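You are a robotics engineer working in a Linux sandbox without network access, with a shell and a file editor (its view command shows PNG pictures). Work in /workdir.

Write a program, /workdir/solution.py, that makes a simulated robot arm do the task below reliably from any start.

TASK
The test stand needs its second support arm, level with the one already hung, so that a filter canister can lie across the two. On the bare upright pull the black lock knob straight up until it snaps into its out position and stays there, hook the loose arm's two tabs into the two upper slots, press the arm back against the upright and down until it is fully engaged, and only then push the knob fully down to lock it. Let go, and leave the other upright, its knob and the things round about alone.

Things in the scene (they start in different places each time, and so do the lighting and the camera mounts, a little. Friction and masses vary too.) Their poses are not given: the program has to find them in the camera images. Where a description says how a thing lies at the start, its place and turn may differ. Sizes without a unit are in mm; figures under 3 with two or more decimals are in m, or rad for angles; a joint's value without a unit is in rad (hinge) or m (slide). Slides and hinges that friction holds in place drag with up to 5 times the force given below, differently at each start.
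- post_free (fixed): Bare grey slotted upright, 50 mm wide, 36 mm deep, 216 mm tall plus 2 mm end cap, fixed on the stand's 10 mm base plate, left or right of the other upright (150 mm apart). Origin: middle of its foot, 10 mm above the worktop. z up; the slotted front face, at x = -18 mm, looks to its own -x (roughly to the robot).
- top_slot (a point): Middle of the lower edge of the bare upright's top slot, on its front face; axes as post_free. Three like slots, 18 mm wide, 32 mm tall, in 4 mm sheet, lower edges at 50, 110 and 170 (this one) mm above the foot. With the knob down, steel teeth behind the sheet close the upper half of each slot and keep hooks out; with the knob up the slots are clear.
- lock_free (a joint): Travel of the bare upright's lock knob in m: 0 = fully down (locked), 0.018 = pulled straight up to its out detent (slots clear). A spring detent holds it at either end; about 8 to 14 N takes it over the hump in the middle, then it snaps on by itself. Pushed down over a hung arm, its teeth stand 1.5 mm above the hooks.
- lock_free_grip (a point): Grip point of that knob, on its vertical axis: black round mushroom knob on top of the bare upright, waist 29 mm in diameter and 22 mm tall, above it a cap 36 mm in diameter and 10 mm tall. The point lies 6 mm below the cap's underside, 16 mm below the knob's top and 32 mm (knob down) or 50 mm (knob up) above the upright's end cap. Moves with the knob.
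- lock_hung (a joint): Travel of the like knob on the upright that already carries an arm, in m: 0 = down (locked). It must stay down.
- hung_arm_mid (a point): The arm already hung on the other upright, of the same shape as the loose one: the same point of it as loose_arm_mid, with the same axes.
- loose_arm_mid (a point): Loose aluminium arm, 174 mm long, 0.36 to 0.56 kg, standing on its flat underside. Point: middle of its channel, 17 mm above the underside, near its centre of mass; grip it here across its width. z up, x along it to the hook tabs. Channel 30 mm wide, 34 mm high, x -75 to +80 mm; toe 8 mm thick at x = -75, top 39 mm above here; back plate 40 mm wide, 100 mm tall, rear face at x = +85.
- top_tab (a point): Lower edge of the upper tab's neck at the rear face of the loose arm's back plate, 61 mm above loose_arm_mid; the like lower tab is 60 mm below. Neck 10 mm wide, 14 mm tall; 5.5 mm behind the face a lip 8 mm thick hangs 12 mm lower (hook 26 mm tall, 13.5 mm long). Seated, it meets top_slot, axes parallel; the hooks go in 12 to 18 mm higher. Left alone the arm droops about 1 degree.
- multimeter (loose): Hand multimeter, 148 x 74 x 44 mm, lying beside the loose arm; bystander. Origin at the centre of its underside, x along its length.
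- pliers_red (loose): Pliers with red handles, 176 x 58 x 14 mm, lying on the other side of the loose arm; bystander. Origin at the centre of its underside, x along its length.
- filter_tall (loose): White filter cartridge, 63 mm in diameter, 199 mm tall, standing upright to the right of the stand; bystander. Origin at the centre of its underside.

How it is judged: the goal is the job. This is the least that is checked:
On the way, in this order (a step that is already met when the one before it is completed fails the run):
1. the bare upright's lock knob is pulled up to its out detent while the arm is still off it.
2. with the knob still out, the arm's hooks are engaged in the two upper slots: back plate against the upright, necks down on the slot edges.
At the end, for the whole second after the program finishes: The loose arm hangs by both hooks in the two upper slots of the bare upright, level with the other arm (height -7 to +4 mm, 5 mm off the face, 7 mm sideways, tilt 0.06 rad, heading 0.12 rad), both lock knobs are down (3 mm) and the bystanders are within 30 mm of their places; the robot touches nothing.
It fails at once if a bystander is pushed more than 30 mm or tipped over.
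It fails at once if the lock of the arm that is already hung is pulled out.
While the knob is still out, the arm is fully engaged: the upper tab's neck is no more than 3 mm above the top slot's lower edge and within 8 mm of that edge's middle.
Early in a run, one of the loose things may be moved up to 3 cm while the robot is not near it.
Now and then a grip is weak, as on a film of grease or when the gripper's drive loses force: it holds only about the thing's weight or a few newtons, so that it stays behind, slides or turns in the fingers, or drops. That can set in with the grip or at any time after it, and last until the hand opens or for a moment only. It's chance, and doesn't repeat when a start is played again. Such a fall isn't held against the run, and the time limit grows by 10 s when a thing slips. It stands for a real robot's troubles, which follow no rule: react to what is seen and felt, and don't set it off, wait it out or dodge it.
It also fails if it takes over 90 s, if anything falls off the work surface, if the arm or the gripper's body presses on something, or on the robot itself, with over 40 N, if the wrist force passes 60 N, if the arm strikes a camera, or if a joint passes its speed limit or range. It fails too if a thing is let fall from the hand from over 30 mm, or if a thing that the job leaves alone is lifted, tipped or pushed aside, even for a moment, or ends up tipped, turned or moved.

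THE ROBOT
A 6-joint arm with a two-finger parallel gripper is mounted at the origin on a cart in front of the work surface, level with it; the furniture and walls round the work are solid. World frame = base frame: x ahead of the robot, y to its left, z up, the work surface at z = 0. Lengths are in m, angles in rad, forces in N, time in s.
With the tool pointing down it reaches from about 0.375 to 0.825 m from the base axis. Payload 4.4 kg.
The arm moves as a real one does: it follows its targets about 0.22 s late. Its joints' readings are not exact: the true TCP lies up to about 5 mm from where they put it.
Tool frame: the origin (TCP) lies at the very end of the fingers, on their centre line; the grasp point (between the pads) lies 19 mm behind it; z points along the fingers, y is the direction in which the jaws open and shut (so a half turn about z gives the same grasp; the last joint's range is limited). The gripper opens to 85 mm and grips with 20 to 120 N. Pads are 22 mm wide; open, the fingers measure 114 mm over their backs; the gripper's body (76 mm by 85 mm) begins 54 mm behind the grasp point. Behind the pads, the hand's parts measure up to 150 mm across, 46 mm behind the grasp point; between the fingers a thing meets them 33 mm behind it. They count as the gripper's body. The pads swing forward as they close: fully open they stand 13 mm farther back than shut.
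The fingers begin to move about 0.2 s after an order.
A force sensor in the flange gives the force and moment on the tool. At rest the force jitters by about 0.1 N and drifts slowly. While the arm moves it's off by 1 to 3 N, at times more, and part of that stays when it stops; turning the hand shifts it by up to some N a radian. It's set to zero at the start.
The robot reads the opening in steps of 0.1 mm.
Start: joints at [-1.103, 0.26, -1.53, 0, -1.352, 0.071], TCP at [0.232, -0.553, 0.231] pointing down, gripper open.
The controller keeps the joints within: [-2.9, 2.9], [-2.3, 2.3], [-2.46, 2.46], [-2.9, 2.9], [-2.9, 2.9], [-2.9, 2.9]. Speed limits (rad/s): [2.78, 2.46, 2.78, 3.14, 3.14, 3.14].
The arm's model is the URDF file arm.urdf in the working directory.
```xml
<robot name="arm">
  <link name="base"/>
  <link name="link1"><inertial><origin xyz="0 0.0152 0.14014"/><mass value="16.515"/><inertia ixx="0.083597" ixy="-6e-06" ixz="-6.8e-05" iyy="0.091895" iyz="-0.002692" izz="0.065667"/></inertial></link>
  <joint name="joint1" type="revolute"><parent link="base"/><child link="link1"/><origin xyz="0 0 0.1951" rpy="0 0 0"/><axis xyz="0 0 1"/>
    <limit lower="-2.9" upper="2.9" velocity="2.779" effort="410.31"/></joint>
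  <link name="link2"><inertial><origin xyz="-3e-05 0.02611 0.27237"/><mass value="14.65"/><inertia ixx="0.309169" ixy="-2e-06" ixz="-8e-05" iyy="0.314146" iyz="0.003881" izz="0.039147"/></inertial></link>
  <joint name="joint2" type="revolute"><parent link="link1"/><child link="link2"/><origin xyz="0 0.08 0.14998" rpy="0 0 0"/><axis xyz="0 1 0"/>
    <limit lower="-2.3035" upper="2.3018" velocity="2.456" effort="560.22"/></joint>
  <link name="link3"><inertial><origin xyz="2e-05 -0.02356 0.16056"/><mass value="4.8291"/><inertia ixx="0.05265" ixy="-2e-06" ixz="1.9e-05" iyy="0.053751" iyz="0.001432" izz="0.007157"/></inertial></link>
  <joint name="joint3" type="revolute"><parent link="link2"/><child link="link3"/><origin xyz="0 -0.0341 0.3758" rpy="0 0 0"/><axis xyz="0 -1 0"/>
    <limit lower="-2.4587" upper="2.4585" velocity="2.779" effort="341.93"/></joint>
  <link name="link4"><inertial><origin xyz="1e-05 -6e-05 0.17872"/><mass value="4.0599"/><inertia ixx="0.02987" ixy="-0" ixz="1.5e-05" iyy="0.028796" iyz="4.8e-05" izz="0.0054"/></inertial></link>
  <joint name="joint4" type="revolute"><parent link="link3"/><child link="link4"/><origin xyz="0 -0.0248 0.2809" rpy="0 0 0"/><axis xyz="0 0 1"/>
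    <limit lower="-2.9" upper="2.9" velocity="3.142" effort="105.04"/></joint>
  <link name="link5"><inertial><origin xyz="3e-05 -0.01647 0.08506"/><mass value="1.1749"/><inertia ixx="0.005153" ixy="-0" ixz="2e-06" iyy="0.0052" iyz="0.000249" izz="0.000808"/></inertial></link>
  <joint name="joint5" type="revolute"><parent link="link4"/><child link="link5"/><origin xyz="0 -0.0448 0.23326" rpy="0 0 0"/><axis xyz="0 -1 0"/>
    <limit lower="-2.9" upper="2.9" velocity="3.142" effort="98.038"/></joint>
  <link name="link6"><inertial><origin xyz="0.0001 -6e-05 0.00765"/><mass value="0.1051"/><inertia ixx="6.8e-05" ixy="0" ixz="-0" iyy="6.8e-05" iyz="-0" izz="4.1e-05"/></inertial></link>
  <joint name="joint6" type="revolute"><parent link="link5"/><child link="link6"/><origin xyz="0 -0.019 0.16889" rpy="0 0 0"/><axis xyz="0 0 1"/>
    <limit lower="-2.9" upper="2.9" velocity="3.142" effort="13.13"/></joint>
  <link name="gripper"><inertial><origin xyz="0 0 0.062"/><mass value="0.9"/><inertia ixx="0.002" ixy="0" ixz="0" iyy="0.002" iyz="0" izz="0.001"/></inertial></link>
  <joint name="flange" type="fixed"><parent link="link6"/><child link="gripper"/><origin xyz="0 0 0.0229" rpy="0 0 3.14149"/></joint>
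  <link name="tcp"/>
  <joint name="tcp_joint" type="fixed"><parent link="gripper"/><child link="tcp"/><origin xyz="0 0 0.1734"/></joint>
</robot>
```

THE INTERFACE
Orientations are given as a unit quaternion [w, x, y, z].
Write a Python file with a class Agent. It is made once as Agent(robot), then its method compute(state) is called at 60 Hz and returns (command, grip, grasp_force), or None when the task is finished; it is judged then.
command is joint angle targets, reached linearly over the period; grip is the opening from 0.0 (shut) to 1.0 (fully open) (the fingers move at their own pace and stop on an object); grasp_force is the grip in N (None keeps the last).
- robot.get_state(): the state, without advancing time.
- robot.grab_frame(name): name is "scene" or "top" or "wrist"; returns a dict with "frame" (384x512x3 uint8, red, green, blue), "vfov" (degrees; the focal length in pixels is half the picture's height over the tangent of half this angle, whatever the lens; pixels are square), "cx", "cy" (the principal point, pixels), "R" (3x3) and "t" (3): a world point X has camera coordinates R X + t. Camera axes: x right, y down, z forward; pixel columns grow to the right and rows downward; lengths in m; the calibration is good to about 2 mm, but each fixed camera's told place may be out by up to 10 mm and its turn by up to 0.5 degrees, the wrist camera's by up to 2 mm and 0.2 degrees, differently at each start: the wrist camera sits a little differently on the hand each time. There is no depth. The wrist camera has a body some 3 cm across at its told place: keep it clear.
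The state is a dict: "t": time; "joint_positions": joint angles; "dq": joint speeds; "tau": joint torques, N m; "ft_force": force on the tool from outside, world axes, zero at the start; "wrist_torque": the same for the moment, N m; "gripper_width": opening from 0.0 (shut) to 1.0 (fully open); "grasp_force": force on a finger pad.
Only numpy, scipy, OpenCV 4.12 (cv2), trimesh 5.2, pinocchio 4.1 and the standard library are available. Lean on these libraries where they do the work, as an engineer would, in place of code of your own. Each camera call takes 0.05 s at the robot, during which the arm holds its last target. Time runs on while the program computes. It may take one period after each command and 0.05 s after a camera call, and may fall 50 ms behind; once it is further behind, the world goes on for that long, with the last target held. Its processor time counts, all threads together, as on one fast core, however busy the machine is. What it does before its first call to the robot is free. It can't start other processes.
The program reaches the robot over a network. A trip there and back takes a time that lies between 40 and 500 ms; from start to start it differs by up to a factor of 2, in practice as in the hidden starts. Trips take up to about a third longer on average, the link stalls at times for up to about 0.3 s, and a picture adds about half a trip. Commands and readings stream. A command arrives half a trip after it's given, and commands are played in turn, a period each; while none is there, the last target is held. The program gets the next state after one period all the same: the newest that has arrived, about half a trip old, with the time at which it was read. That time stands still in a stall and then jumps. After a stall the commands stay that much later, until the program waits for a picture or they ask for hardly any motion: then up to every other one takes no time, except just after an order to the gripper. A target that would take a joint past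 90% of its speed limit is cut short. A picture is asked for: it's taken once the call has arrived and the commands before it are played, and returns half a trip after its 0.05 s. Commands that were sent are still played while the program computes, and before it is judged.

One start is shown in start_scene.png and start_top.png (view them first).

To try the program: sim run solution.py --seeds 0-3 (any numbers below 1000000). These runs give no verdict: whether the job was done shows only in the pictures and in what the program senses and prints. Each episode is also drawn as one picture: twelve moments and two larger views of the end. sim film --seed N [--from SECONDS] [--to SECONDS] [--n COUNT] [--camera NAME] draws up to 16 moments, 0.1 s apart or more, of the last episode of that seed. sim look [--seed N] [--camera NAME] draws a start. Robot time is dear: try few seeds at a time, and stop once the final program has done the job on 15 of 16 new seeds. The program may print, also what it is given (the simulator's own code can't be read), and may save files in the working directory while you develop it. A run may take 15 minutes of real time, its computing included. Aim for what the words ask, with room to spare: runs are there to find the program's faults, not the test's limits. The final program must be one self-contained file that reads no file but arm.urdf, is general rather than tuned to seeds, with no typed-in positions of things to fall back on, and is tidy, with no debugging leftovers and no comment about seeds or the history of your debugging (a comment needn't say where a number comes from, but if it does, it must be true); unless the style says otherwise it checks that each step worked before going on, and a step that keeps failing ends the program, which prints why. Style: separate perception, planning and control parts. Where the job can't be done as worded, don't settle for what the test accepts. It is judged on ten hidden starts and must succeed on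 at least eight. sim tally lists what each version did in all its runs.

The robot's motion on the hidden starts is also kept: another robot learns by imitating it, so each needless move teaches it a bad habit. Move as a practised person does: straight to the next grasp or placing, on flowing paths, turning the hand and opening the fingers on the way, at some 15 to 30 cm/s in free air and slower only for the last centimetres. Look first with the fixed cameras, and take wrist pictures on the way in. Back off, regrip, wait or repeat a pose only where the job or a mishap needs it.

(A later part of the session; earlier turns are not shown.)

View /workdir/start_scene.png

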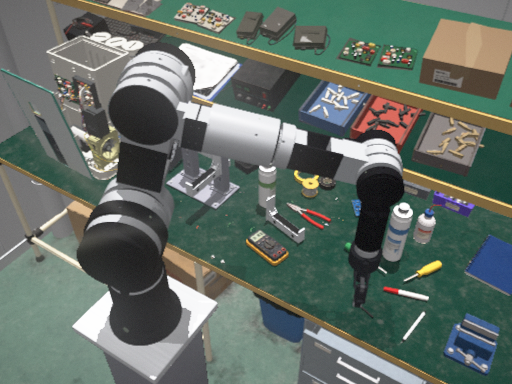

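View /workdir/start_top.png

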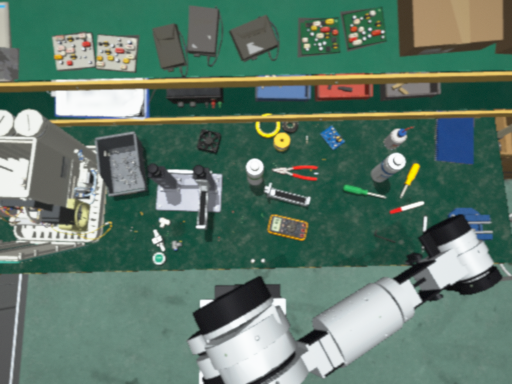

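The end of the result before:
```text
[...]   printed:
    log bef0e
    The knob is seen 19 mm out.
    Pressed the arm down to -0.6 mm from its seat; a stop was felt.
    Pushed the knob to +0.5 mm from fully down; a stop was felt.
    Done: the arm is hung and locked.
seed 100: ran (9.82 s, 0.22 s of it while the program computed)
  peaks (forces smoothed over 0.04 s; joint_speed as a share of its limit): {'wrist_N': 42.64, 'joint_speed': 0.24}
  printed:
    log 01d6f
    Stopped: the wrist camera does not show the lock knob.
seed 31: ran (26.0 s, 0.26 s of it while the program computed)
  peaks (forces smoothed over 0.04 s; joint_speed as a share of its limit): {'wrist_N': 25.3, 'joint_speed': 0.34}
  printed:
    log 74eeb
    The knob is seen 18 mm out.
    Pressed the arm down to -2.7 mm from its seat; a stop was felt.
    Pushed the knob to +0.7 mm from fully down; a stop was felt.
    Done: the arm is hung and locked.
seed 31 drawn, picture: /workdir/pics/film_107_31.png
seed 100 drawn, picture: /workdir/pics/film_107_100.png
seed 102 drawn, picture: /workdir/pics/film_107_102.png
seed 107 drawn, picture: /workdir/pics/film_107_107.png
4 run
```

```bash
cd /workdir && python dev/show.py 32dd2 11.8 13.4 5 | cut -c1-190 | sed -n 18,75p; python dev/show.py bef0e 11 13 5 | cut -c1-190 | sed -n 18,50p; python dev/show.py 01d6f 4 9 12 | cut -c1-190
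```

View /workdir/pics/m.png

```text
6.72 pull_knob/release/until [ 0.625 -0.033  0.292 -0.084  0.297] [ 0.2  0.3 -0. ] F [11.1  7.8  3.1] M [ 1.53 -1.84  0.51] w 34.9 g 26 cpu 0
  PIC 3 wrist 7.4167
  PIC 4 top 7.5417
     fit [ 0.464 -0.267  0.017] [-0.     0.     2.847] 0.8 360
7.17 hang_arm/bring_arm/pick/approach/until [ 0.624 -0.033  0.292 -0.084  0.297] [ 0.3  0.4 -0.4] F [ 0.1 -0.8 -0.2] M [ 0.01  0.19 -0.01] w 43.2 g 0 cpu 185
  PIC 5 wrist 9.7417
     fit [ 0.457 -0.27   0.017] [-0.002 -0.001  2.854] 0.94 266
9.60 hang_arm/bring_arm/pick/approach/until [ 0.466 -0.221  0.175 -2.632  0.264] [-12.  -31.8 -53. ] F [ 1.2  0.8 -0.6] M [ 0.09 -0.15  0.01] w 54.0 g 0 cpu 121
10.73 hang_arm/bring_arm/pick/grip/until [ 0.45  -0.269  0.033 -3.19   0.27 ] [-0.4 -1.  -7.3] F [ 2.1  0.9 -0.5] M [ 0.   -0.21 -0.01] w 56.2 g 0 cpu 0
11.97 hang_arm/bring_arm/pick/grip/until [ 0.45  -0.27   0.026 -3.191  0.27 ] [-0.4 -0.4 -0.4] F [ 5.3 11.1 46.9] M [ 2.73  1.62 -0.81] w 33.3 g 61 cpu 0
12.05 hang_arm/bring_arm/pick/grip/until [ 0.45  -0.27   0.026 -3.191  0.27 ] [-0.4 -0.4 -0.4] F [ 5.3 11.1 46.8] M [ 2.73  1.61 -0.81] w 33.3 g 61 cpu 1
12.13 hang_arm/bring_arm/pick/grip/until [ 0.45  -0.27   0.026 -3.191  0.269] [-0.4 -0.4 -0.4] F [ 5.4 11.  46.7] M [ 2.73  1.6  -0.81] w 33.3 g 61 cpu 0
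12.22 hang_arm/bring_arm/pick/grip/until [ 0.45  -0.27   0.026 -3.191  0.269] [-0.4 -0.4 -0.4] F [ 5.1 11.  46.6] M [ 2.73  1.62 -0.81] w 33.3 g 61 cpu 0
12.31 hang_arm/bring_arm/pick/grip/until [ 0.45  -0.27   0.026 -3.191  0.269] [-0.4 -0.4 -0.4] F [ 5.2 11.  46.8] M [ 2.72  1.62 -0.8 ] w 33.3 g 61 cpu 0
12.39 hang_arm/bring_arm/pick/grip/until [ 0.45  -0.27   0.026 -3.191  0.269] [-0.4 -0.4 -0.4] F [ 5.4 10.8 46.9] M [ 2.72  1.63 -0.8 ] w 33.3 g 61 cpu 0
12.47 hang_arm/bring_arm/pick/grip/until [ 0.45  -0.27   0.026 -3.191  0.27 ] [-0.4 -0.4 -0.4] F [ 5.3 10.9 46.7] M [ 2.72  1.61 -0.81] w 33.3 g 61 cpu 0
12.56 hang_arm/bring_arm/pick/grip/until [ 0.45  -0.27   0.026 -3.191  0.269] [-0.4 -0.4 -0.4] F [ 5.3 10.9 46.8] M [ 2.73  1.61 -0.81] w 33.3 g 61 cpu 0
12.64 hang_arm/bring_arm/pick/grip/until [ 0.45  -0.27   0.026 -3.191  0.269] [-0.4 -0.4 -0.4] F [ 5.5 11.  46.7] M [ 2.73  1.6  -0.81] w 33.3 g 61 cpu 0
12.72 hang_arm/bring_arm/pick/grip/until [ 0.45  -0.27   0.026 -3.191  0.269] [-0.4 -0.4 -0.4] F [ 5.3 11.  46.9] M [ 2.72  1.61 -0.81] w 33.3 g 61 cpu 0
12.81 hang_arm/bring_arm/pick/grip/until [ 0.45  -0.27   0.026 -3.191  0.27 ] [-0.4 -0.4 -0.4] F [ 5.4 10.9 46.6] M [ 2.71  1.61 -0.8 ] w 33.3 g 61 cpu 0
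12.88 hang_arm/bring_arm/pick/grip/until [ 0.45  -0.27   0.026 -3.19   0.269] [-0.4 -0.4 -0.4] F [ 5.3 11.  46.6] M [ 2.73  1.63 -0.81] w 33.3 g 61 cpu 0
  PIC 6 wrist 13.1
     fit [ 0.457 -0.27   0.016] [-0.001  0.004  3.082] 0.11 170
     fit [ 0.467 -0.271  0.002] [-0.001 -0.178  3.086] 0.12 211
12.97 hang_arm/let_go/release/until [ 0.45  -0.27   0.026 -3.191  0.269] [-0.4 -0.4 -0.4] F [ 5.2 11.2 46.8] M [ 2.73  1.6  -0.8 ] w 33.3 g 61 cpu 46
13.18 hang_arm/let_go/release/until [ 0.45  -0.27   0.026 -3.191  0.269] [-0.4 -0.4 -0.4] F [ 5.2 11.2 46.7] M [ 2.74  1.62 -0.8 ] w 33.3 g 61 cpu 0
13.27 hang_arm/let_go/release/until [ 0.45  -0.27   0.026 -3.191  0.269] [-0.4 -0.4 -0.4] F [ 5.1 11.2 46.9] M [ 2.73  1.62 -0.8 ] w 33.3 g 61 cpu 0
13.34 hang_arm/let_go/release/until [ 0.45  -0.27   0.026 -3.191  0.269] [-0.4 -0.4 -0.4] F [ 5.3 11.2 46.8] M [ 2.72  1.63 -0.82] w 33.3 g 61 cpu 0
13.43 hang_arm/find_arm_again/approach/until [ 0.45  -0.27   0.026 -3.19   0.269] [-0.4 -0.3 -0.1] F [1.9 0.6 0.3] M [-0.   -0.19  0.01] w 45.4 g 0 cpu 0
  PIC 7 wrist 14.5083
     fit [ 0.459 -0.253  0.017] [-0.002 -0.     3.096] 0.13 263
     fit [ 0.457 -0.271  0.018] [-0.003 -0.001  2.892] 0.94 281
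  PIC 8 wrist 14.6917
     fit [ 0.457 -0.271  0.018] [-0.004 -0.001  2.892] 0.96 278
14.38 hang_arm/bring_arm/pick/approach/until [ 0.45  -0.272  0.112 -3.187  0.265] [-0.4  1.8  7.5] F [1.4 0.  0.2] M [-0.   -0.18 -0.  ] w 54.0 g 0 cpu 211
15.98 hang_arm/bring_arm/pick/grip/until [ 0.45  -0.27   0.034 -3.212  0.271] [-0.1 -0.7 -7.8] F [ 1.5  1.  -0.1] M [-0.01 -0.2  -0.01] w 54.4 g 0 cpu 1
  PIC 9 wrist 16.775
     fit [ 0.457 -0.271  0.016] [-0.002 -0.007  3.074] 0.87 158
16.64 hang_arm/let_go/release/until [ 0.45  -0.27   0.026 -3.214  0.27 ] [-0.  -0.5  0.3] F [1.7 1.4 0.4] M [ 0.13 -0.18 -0.06] w 29.2 g 47 cpu 28
17.12 hang_arm/find_arm_again/approach/until [ 0.45  -0.271  0.026 -3.212  0.271] [ 0.1 -0.   0.2] F [ 1.6  0.3 -0.3] M [ 0.   -0.19 -0.  ] w 42.6 g 0 cpu 1
  PIC 10 wrist 18.1417
     fit [ 0.458 -0.271  0.017] [-0.004 -0.     3.073] 0.94 275
  PIC 11 wrist 18.2583
     fit [ 0.458 -0.271  0.017] [-0.005 -0.001  3.073] 0.95 284
18.02 hang_arm/bring_arm/pick/approach/until [ 0.45  -0.272  0.105 -3.209  0.267] [ 0.4  1.3 14.9] F [ 1.7  0.3 -0.2] M [-0.01 -0.17 -0.  ] w 54.0 g 0 cpu 100
19.55 hang_arm/bring_arm/pick/grip/until [ 0.451 -0.27   0.034 -3.213  0.271] [ 0.1 -0.7 -7.7] F [ 1.6  0.7 -0.3] M [-0.01 -0.2  -0.  ] w 49.0 g 0 cpu 0
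  PIC 12 wrist 20.1333
     fit [ 0.457 -0.271  0.016] [-0.003 -0.006  3.076] 0.87 158
20.01 hang_arm/bring_arm/carry/until [ 0.451 -0.271  0.027 -3.211  0.271] [ 0.2  0.3 -0.1] F [ 8.6  7.2 30.9] M [ 1.43  0.05 -0.38] w 28.8 g 77 cpu 32
  PIC 13 wrist 21.025
     fit [ 0.46  -0.27   0.059] [-0.003 -0.001 -3.128] 0.86 158
20.80 hang_arm/bring_arm/carry/approach/until [ 0.448 -0.27   0.044 -3.208  0.278] [ 3.7 22.2 45.3] F [ 0.2 -0.9 -6. ] M [-0.07 -0.37  0.02] w 28.8 g 74 cpu 19
  PIC 14 wrist 22.8917
     fit [ 0.464 -0.051  0.129] [-0.011 -0.    -0.262] 0.92 157
22.73 hang_arm/bring_arm/hook/until [ 0.47  -0.063  0.14  -0.38   0.271] [19.  37.9  2.9] F [ 1.1 -0.8 -4.5] M [0.16 0.33 0.01] w 28.8 g 74 cpu 23
23.77 hang_arm/bring_arm/hook/push [ 0.51  -0.022  0.144 -0.081  0.274] [ 4.2 -1.6 -0.2] F [-0.6 -0.6 -5.2] M [ 0.04  0.38 -0.01] w 28.8 g 74 cpu 0
25.39 hang_arm/bring_arm/hook/press_down/push [ 0.531 -0.024  0.144 -0.084  0.273] [-0.  -0.4 -0.5] F [-7.5  1.1 -4.4] M [ 0.17  1.16 -0.04] w 28.8 g 74 cpu 2
26.92 hang_arm/bring_arm/hook/press_down [ 0.531 -0.024  0.129 -0.089  0.273] [-4.9 -2.1 -6.4] F [-9.5  0.4 -2. ] M [0.19 1.52 0.17] w 28.8 g 75 cpu 1
  PIC 3 wrist 7.125
  PIC 4 top 7.2583
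     fit [ 0.433 -0.323  0.017] [-0.    -0.     2.564] 0.84 364
6.98 hang_arm/bring_arm/pick/approach/until [ 0.619 -0.019  0.292  0.111  0.299] [ 0.3  0.2 -0.6] F [1.4 5.2 0.6] M [-0.06  0.25 -0.16] w 43.2 g 0 cpu 245
  PIC 5 wrist 9.5917
     fit [ 0.436 -0.314  0.016] [-0.001  0.001  2.573] 0.93 290
9.47 hang_arm/bring_arm/pick/approach/until [ 0.46  -0.27   0.169  1.892  0.269] [-24.3 -37.4 -52.8] F [-3.3  6.8  1.8] M [-0.26 -0.16  0.2 ] w 54.0 g 0 cpu 81
10.56 hang_arm/bring_arm/pick/grip/until [ 0.432 -0.309  0.032  2.212  0.272] [ 0.6  0.2 -7.3] F [-5.2  5.8  0.8] M [-0.2  -0.22  0.23] w 59.8 g 0 cpu 0
11.06 hang_arm/bring_arm/pick/grip/until [ 0.432 -0.309  0.025  2.214  0.27 ] [ 0.3  0.5 -0.2] F [-5.1  5.7  1.2] M [-0.2  -0.2   0.24] w 32.2 g 0 cpu 1
11.13 hang_arm/bring_arm/pick/grip/until [ 0.432 -0.309  0.025  2.214  0.27 ] [ 0.3  0.6 -0.3] F [-7.7  5.5 36. ] M [1.45 0.88 0.34] w 29.1 g 72 cpu 0
  PIC 6 wrist 11.325
     fit [ 0.435 -0.313  0.017] [-0.    -0.001  2.199] 0.87 147
11.19 hang_arm/bring_arm/carry/until [ 0.432 -0.309  0.025  2.214  0.27 ] [ 0.3  0.6 -0.3] F [-6.5  5.9 38.8] M [1.52 0.86 0.33] w 29.1 g 72 cpu 37
11.36 hang_arm/bring_arm/carry/until [ 0.432 -0.309  0.025  2.214  0.27 ] [ 0.3  0.6 -0.2] F [-6.5  5.7 38.6] M [1.49 0.88 0.33] w 29.1 g 72 cpu 0
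11.44 hang_arm/bring_arm/carry/until [ 0.432 -0.309  0.025  2.214  0.27 ] [0.3 0.6 2. ] F [-6.6  5.8 38.7] M [1.49 0.88 0.35] w 29.1 g 72 cpu 1
11.53 hang_arm/bring_arm/carry/until [ 0.432 -0.309  0.025  2.214  0.27 ] [0.2 0.6 9.3] F [-6.5  5.8 38.6] M [1.5  0.89 0.34] w 29.1 g 72 cpu 0
11.61 hang_arm/bring_arm/carry/until [ 0.432 -0.309  0.025  2.214  0.27 ] [ 0.3  0.5 20.9] F [-6.5  5.7 38.6] M [1.49 0.89 0.35] w 29.1 g 72 cpu 0
11.69 hang_arm/bring_arm/carry/until [ 0.432 -0.309  0.026  2.214  0.269] [ 0.1  1.  33. ] F [-5.8  6.1 -4.2] M [-0.35 -0.27  0.3 ] w 28.9 g 74 cpu 0
11.78 hang_arm/bring_arm/carry/until [ 0.432 -0.309  0.029  2.214  0.271] [ 0.9  3.3 41.4] F [-4.8  5.2 -4.8] M [-0.4  -0.35  0.22] w 28.9 g 74 cpu 0
11.86 hang_arm/bring_arm/carry/until [ 0.43  -0.307  0.038  2.212  0.277] [ 3.2  9.7 42.5] F [-5.   5.5 -5.2] M [-0.37 -0.3   0.24] w 28.9 g 74 cpu 0
  PIC 7 wrist 12.025
     fit [ 0.433 -0.311  0.044] [ 0.004 -0.004  2.179] 0.85 147
11.89 hang_arm/bring_arm/carry/approach/until [ 0.43  -0.307  0.042  2.209  0.277] [ 3.6 14.  40.8] F [-5.5  5.5 -5. ] M [-0.35 -0.27  0.22] w 28.9 g 74 cpu 18
12.07 hang_arm/bring_arm/carry/approach/until [ 0.435 -0.305  0.072  2.143  0.261] [-1.3 19.4 14.9] F [-4.9  5.1 -4.6] M [-0.35 -0.33  0.19] w 28.9 g 74 cpu 0
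12.15 hang_arm/bring_arm/carry/approach/until [ 0.436 -0.303  0.08   2.114  0.256] [-1.6 29.5 11.2] F [-5.1  6.3 -3.1] M [-0.38 -0.28  0.23] w 28.9 g 74 cpu 0
12.24 hang_arm/bring_arm/carry/approach/until [ 0.437 -0.299  0.086  2.07   0.254] [-1.1 38.1 10. ] F [-4.6  5.2 -3.5] M [-0.48 -0.29  0.2 ] w 28.9 g 74 cpu 0
12.32 hang_arm/bring_arm/carry/approach/until [ 0.436 -0.293  0.088  2.011  0.26 ] [ 0.9 44.2 11.6] F [-3.5  6.  -4.5] M [-0.49 -0.31  0.19] w 28.9 g 74 cpu 0
12.41 hang_arm/bring_arm/carry/approach/until [ 0.433 -0.281  0.09   1.919  0.269] [ 4.8 45.6 12.4] F [-5.6  7.2 -3.2] M [-0.47 -0.17  0.17] w 28.9 g 74 cpu 1
12.49 hang_arm/bring_arm/carry/approach/until [ 0.433 -0.27   0.094  1.826  0.269] [ 5.9 47.2 12.3] F [-3.5  6.3 -3.5] M [-0.5  -0.19  0.18] w 28.9 g 74 cpu 0
12.58 hang_arm/bring_arm/carry/approach/until [ 0.434 -0.257  0.099  1.719  0.268] [ 6.1 46.7 10.3] F [-3.4  6.  -4.3] M [-0.48 -0.13  0.12] w 28.9 g 74 cpu 0
12.66 hang_arm/bring_arm/carry/approach/until [ 0.436 -0.246  0.103  1.629  0.266] [ 6.  48.3  9. ] F [-3.3  6.9 -3.9] M [-0.49 -0.08  0.12] w 28.9 g 74 cpu 0
12.75 hang_arm/bring_arm/carry/approach/until [ 0.438 -0.233  0.107  1.519  0.265] [ 5.8 47.2  7.2] F [-3.1  6.2 -3.9] M [-0.5  -0.03  0.08] w 28.9 g 74 cpu 0
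12.82 hang_arm/bring_arm/carry/approach/until [ 0.439 -0.221  0.11   1.428  0.265] [ 6.1 48.5  6.9] F [-2.9  6.  -3.3] M [-0.47  0.01  0.05] w 28.9 g 74 cpu 0
  PIC 0 wrist 0.1
     fit [ 0.232 -0.552  0.25 ] [-3.142  0.001 -1.174] 0.69 216
  PIC 1 top 0.2083
     fit [ 0.62   0.179 -0.   ] [-0.    -0.    -0.207] 0.81 373
     fit [ 0.62   0.179 -0.   ] [-0.    -0.    -0.207] 0.8 373
     fit [ 0.62   0.179 -0.   ] [ 0.    -0.    -0.205] 0.54 382
     fit [ 0.449 -0.258  0.017] [ 0.    -0.    -0.386] 0.82 346
     fit [ 0.476 -0.269  0.017] [-0.    -0.     2.749] 0.6 365
     fit [0.305 0.294 0.017] [ 0.    -0.     0.116] 0.3 332
0.00 pull_knob/approach/until [ 0.232 -0.553  0.25  -1.174 -0.001] [0. 0. 0.] F [0. 0. 0.] M [-0.    0.    0.01] w 84.9 g 0 cpu 600
4.02 pull_knob/approach/until [ 0.568  0.186  0.326 -0.225  0.29 ] [56.8 63.2 -9.2] F [2.5 3.5 1.8] M [0.09 0.17 0.  ] w 84.9 g 0 cpu 0
  PIC 2 wrist 4.325
     fit [0.624 0.199 0.002] [-0.001  0.    -0.198] 0.73 267
4.09 pull_knob/approach/until [ 0.578  0.203  0.326 -0.216  0.293] [ 53.3  49.2 -11.2] F [3.2 3.3 2. ] M [0.08 0.17 0.03] w 84.9 g 0 cpu 52
4.44 pull_knob/approach/until [ 0.62   0.248  0.314 -0.206  0.292] [15.4  6.5 -1. ] F [3.1 3.5 1.5] M [0.09 0.14 0.02] w 84.9 g 0 cpu 0
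4.64 pull_knob/approach/until [ 0.629  0.253  0.315 -0.205  0.299] [ 8.5 15.7 -2. ] F [2.5 2.3 1. ] M [0.08 0.17 0.  ] w 77.3 g 0 cpu 0
4.83 pull_knob/approach/until [ 0.636  0.26   0.318 -0.205  0.305] [  2.   12.9 -18.8] F [2.5 3.  2.5] M [ 0.05  0.17 -0.  ] w 54.1 g 0 cpu 0
5.04 pull_knob/approach/until [ 0.639  0.272  0.307 -0.199  0.302] [ -0.9   1.2 -26.9] F [2.6 2.8 1.8] M [0.06 0.19 0.02] w 54.0 g 0 cpu 0
5.24 pull_knob/approach/until [ 0.641  0.274  0.292 -0.198  0.304] [ -2.2  -1.1 -18.2] F [2.4 3.1 2.1] M [0.07 0.17 0.02] w 54.0 g 0 cpu 0
5.38 pull_knob/play/until [ 0.638  0.273  0.28  -0.198  0.3  ] [ 0.3  0.5 -6.1] F [2.1 3.3 1.3] M [ 0.06  0.19 -0.  ] w 54.0 g 0 cpu 0
5.44 pull_knob/play/until [ 0.638  0.272  0.277 -0.198  0.299] [ 0.7  0.7 -2.9] F [2.7 2.7 1.5] M [0.06 0.18 0.01] w 54.0 g 0 cpu 0
5.58 pull_knob/grip/until [ 0.639  0.273  0.275 -0.198  0.3  ] [-0.1  0.3  0.4] F [2.3 2.9 1.7] M [0.07 0.18 0.01] w 54.0 g 0 cpu 0
5.63 pull_knob/grip/until [ 0.639  0.273  0.275 -0.198  0.3  ] [-0.3  0.1  2. ] F [2.7 2.9 1.5] M [0.06 0.18 0.01] w 54.0 g 0 cpu 0
5.84 pull_knob/grip/until [ 0.639  0.273  0.275 -0.198  0.3  ] [-0.3  0.1  3.9] F [2.6 2.8 1.7] M [0.08 0.16 0.  ] w 53.4 g 0 cpu 0
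6.04 pull_knob/grip/until [ 0.638  0.27   0.275 -0.198  0.3  ] [0.3 2.9 3.5] F [-12.8 -26.6  27.9] M [-5.76  1.53 -1.86] w 35.1 g 20 cpu 1
6.08 pull_knob/push [ 0.638  0.27   0.275 -0.198  0.3  ] [0.4 2.9 3.5] F [-12.8 -26.5  28.1] M [-5.77  1.51 -1.87] w 35.1 g 20 cpu 1
6.24 pull_knob/push [ 0.638  0.27   0.275 -0.198  0.3  ] [0.4 2.9 4.9] F [-12.6 -26.5  28. ] M [-5.78  1.52 -1.87] w 35.1 g 20 cpu 1
6.44 pull_knob/push [ 0.638  0.27   0.275 -0.199  0.3  ] [ 0.5  3.  11.4] F [ -6.9 -22.2  27.5] M [-4.99  0.55 -1.55] w 35.1 g 19 cpu 0
6.64 pull_knob/push [ 0.638  0.27   0.276 -0.198  0.298] [ 0.8  3.3 16.2] F [ 12.5  -8.9 -12.1] M [-1.95 -0.72 -0.61] w 34.9 g 24 cpu 0
6.84 pull_knob/push [ 0.638  0.27   0.28  -0.198  0.297] [ 0.6  3.4 13.9] F [ 2.5 -1.3 -6.5] M [-0.55  0.56 -0.32] w 34.9 g 25 cpu 0
7.04 pull_knob/push [ 0.638  0.27   0.285 -0.198  0.297] [ 0.6  3.4 10.9] F [-1.2 -7.3 -3.3] M [-1.64  1.15 -0.69] w 34.9 g 25 cpu 0
7.24 pull_knob/push [ 0.638  0.27   0.287 -0.199  0.297] [0.6 3.3 9.9] F [ 0.1 -8.7 -1.5] M [-1.89  0.84 -0.71] w 34.9 g 25 cpu 0
7.44 pull_knob/push [ 0.638  0.27   0.289 -0.199  0.297] [0.6 3.4 9.6] F [-2.8 -6.3 -0.6] M [-1.51  1.25 -0.63] w 34.9 g 25 cpu 0
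7.65 pull_knob/push [ 0.638  0.27   0.291 -0.199  0.297] [0.6 3.3 9.3] F [-2.4 -8.4  1. ] M [-1.95  1.07 -0.74] w 34.9 g 25 cpu 0
7.84 pull_knob/push [ 0.638  0.27   0.292 -0.199  0.297] [0.6 3.4 9.1] F [-4.5 -7.   2.2] M [-1.68  1.35 -0.7 ] w 34.9 g 25 cpu 0
7.97 pull_knob/release/until [ 0.638  0.27   0.293 -0.199  0.298] [ 0.5  3.4 -0. ] F [-5.9 -6.3  3.5] M [-1.54  1.58 -0.68] w 34.9 g 26 cpu 0
8.04 pull_knob/release/until [ 0.638  0.27   0.293 -0.199  0.298] [ 0.5  3.4 -0.4] F [-6.8 -5.5  4.3] M [-1.48  1.66 -0.67] w 34.9 g 26 cpu 0
8.24 pull_knob/release/until [ 0.638  0.27   0.294 -0.199  0.297] [ 0.6  3.3 -0.9] F [-4.7 -9.6  2.5] M [-2.16  1.42 -0.83] w 34.9 g 26 cpu 0
  PIC 3 wrist 8.4917
```

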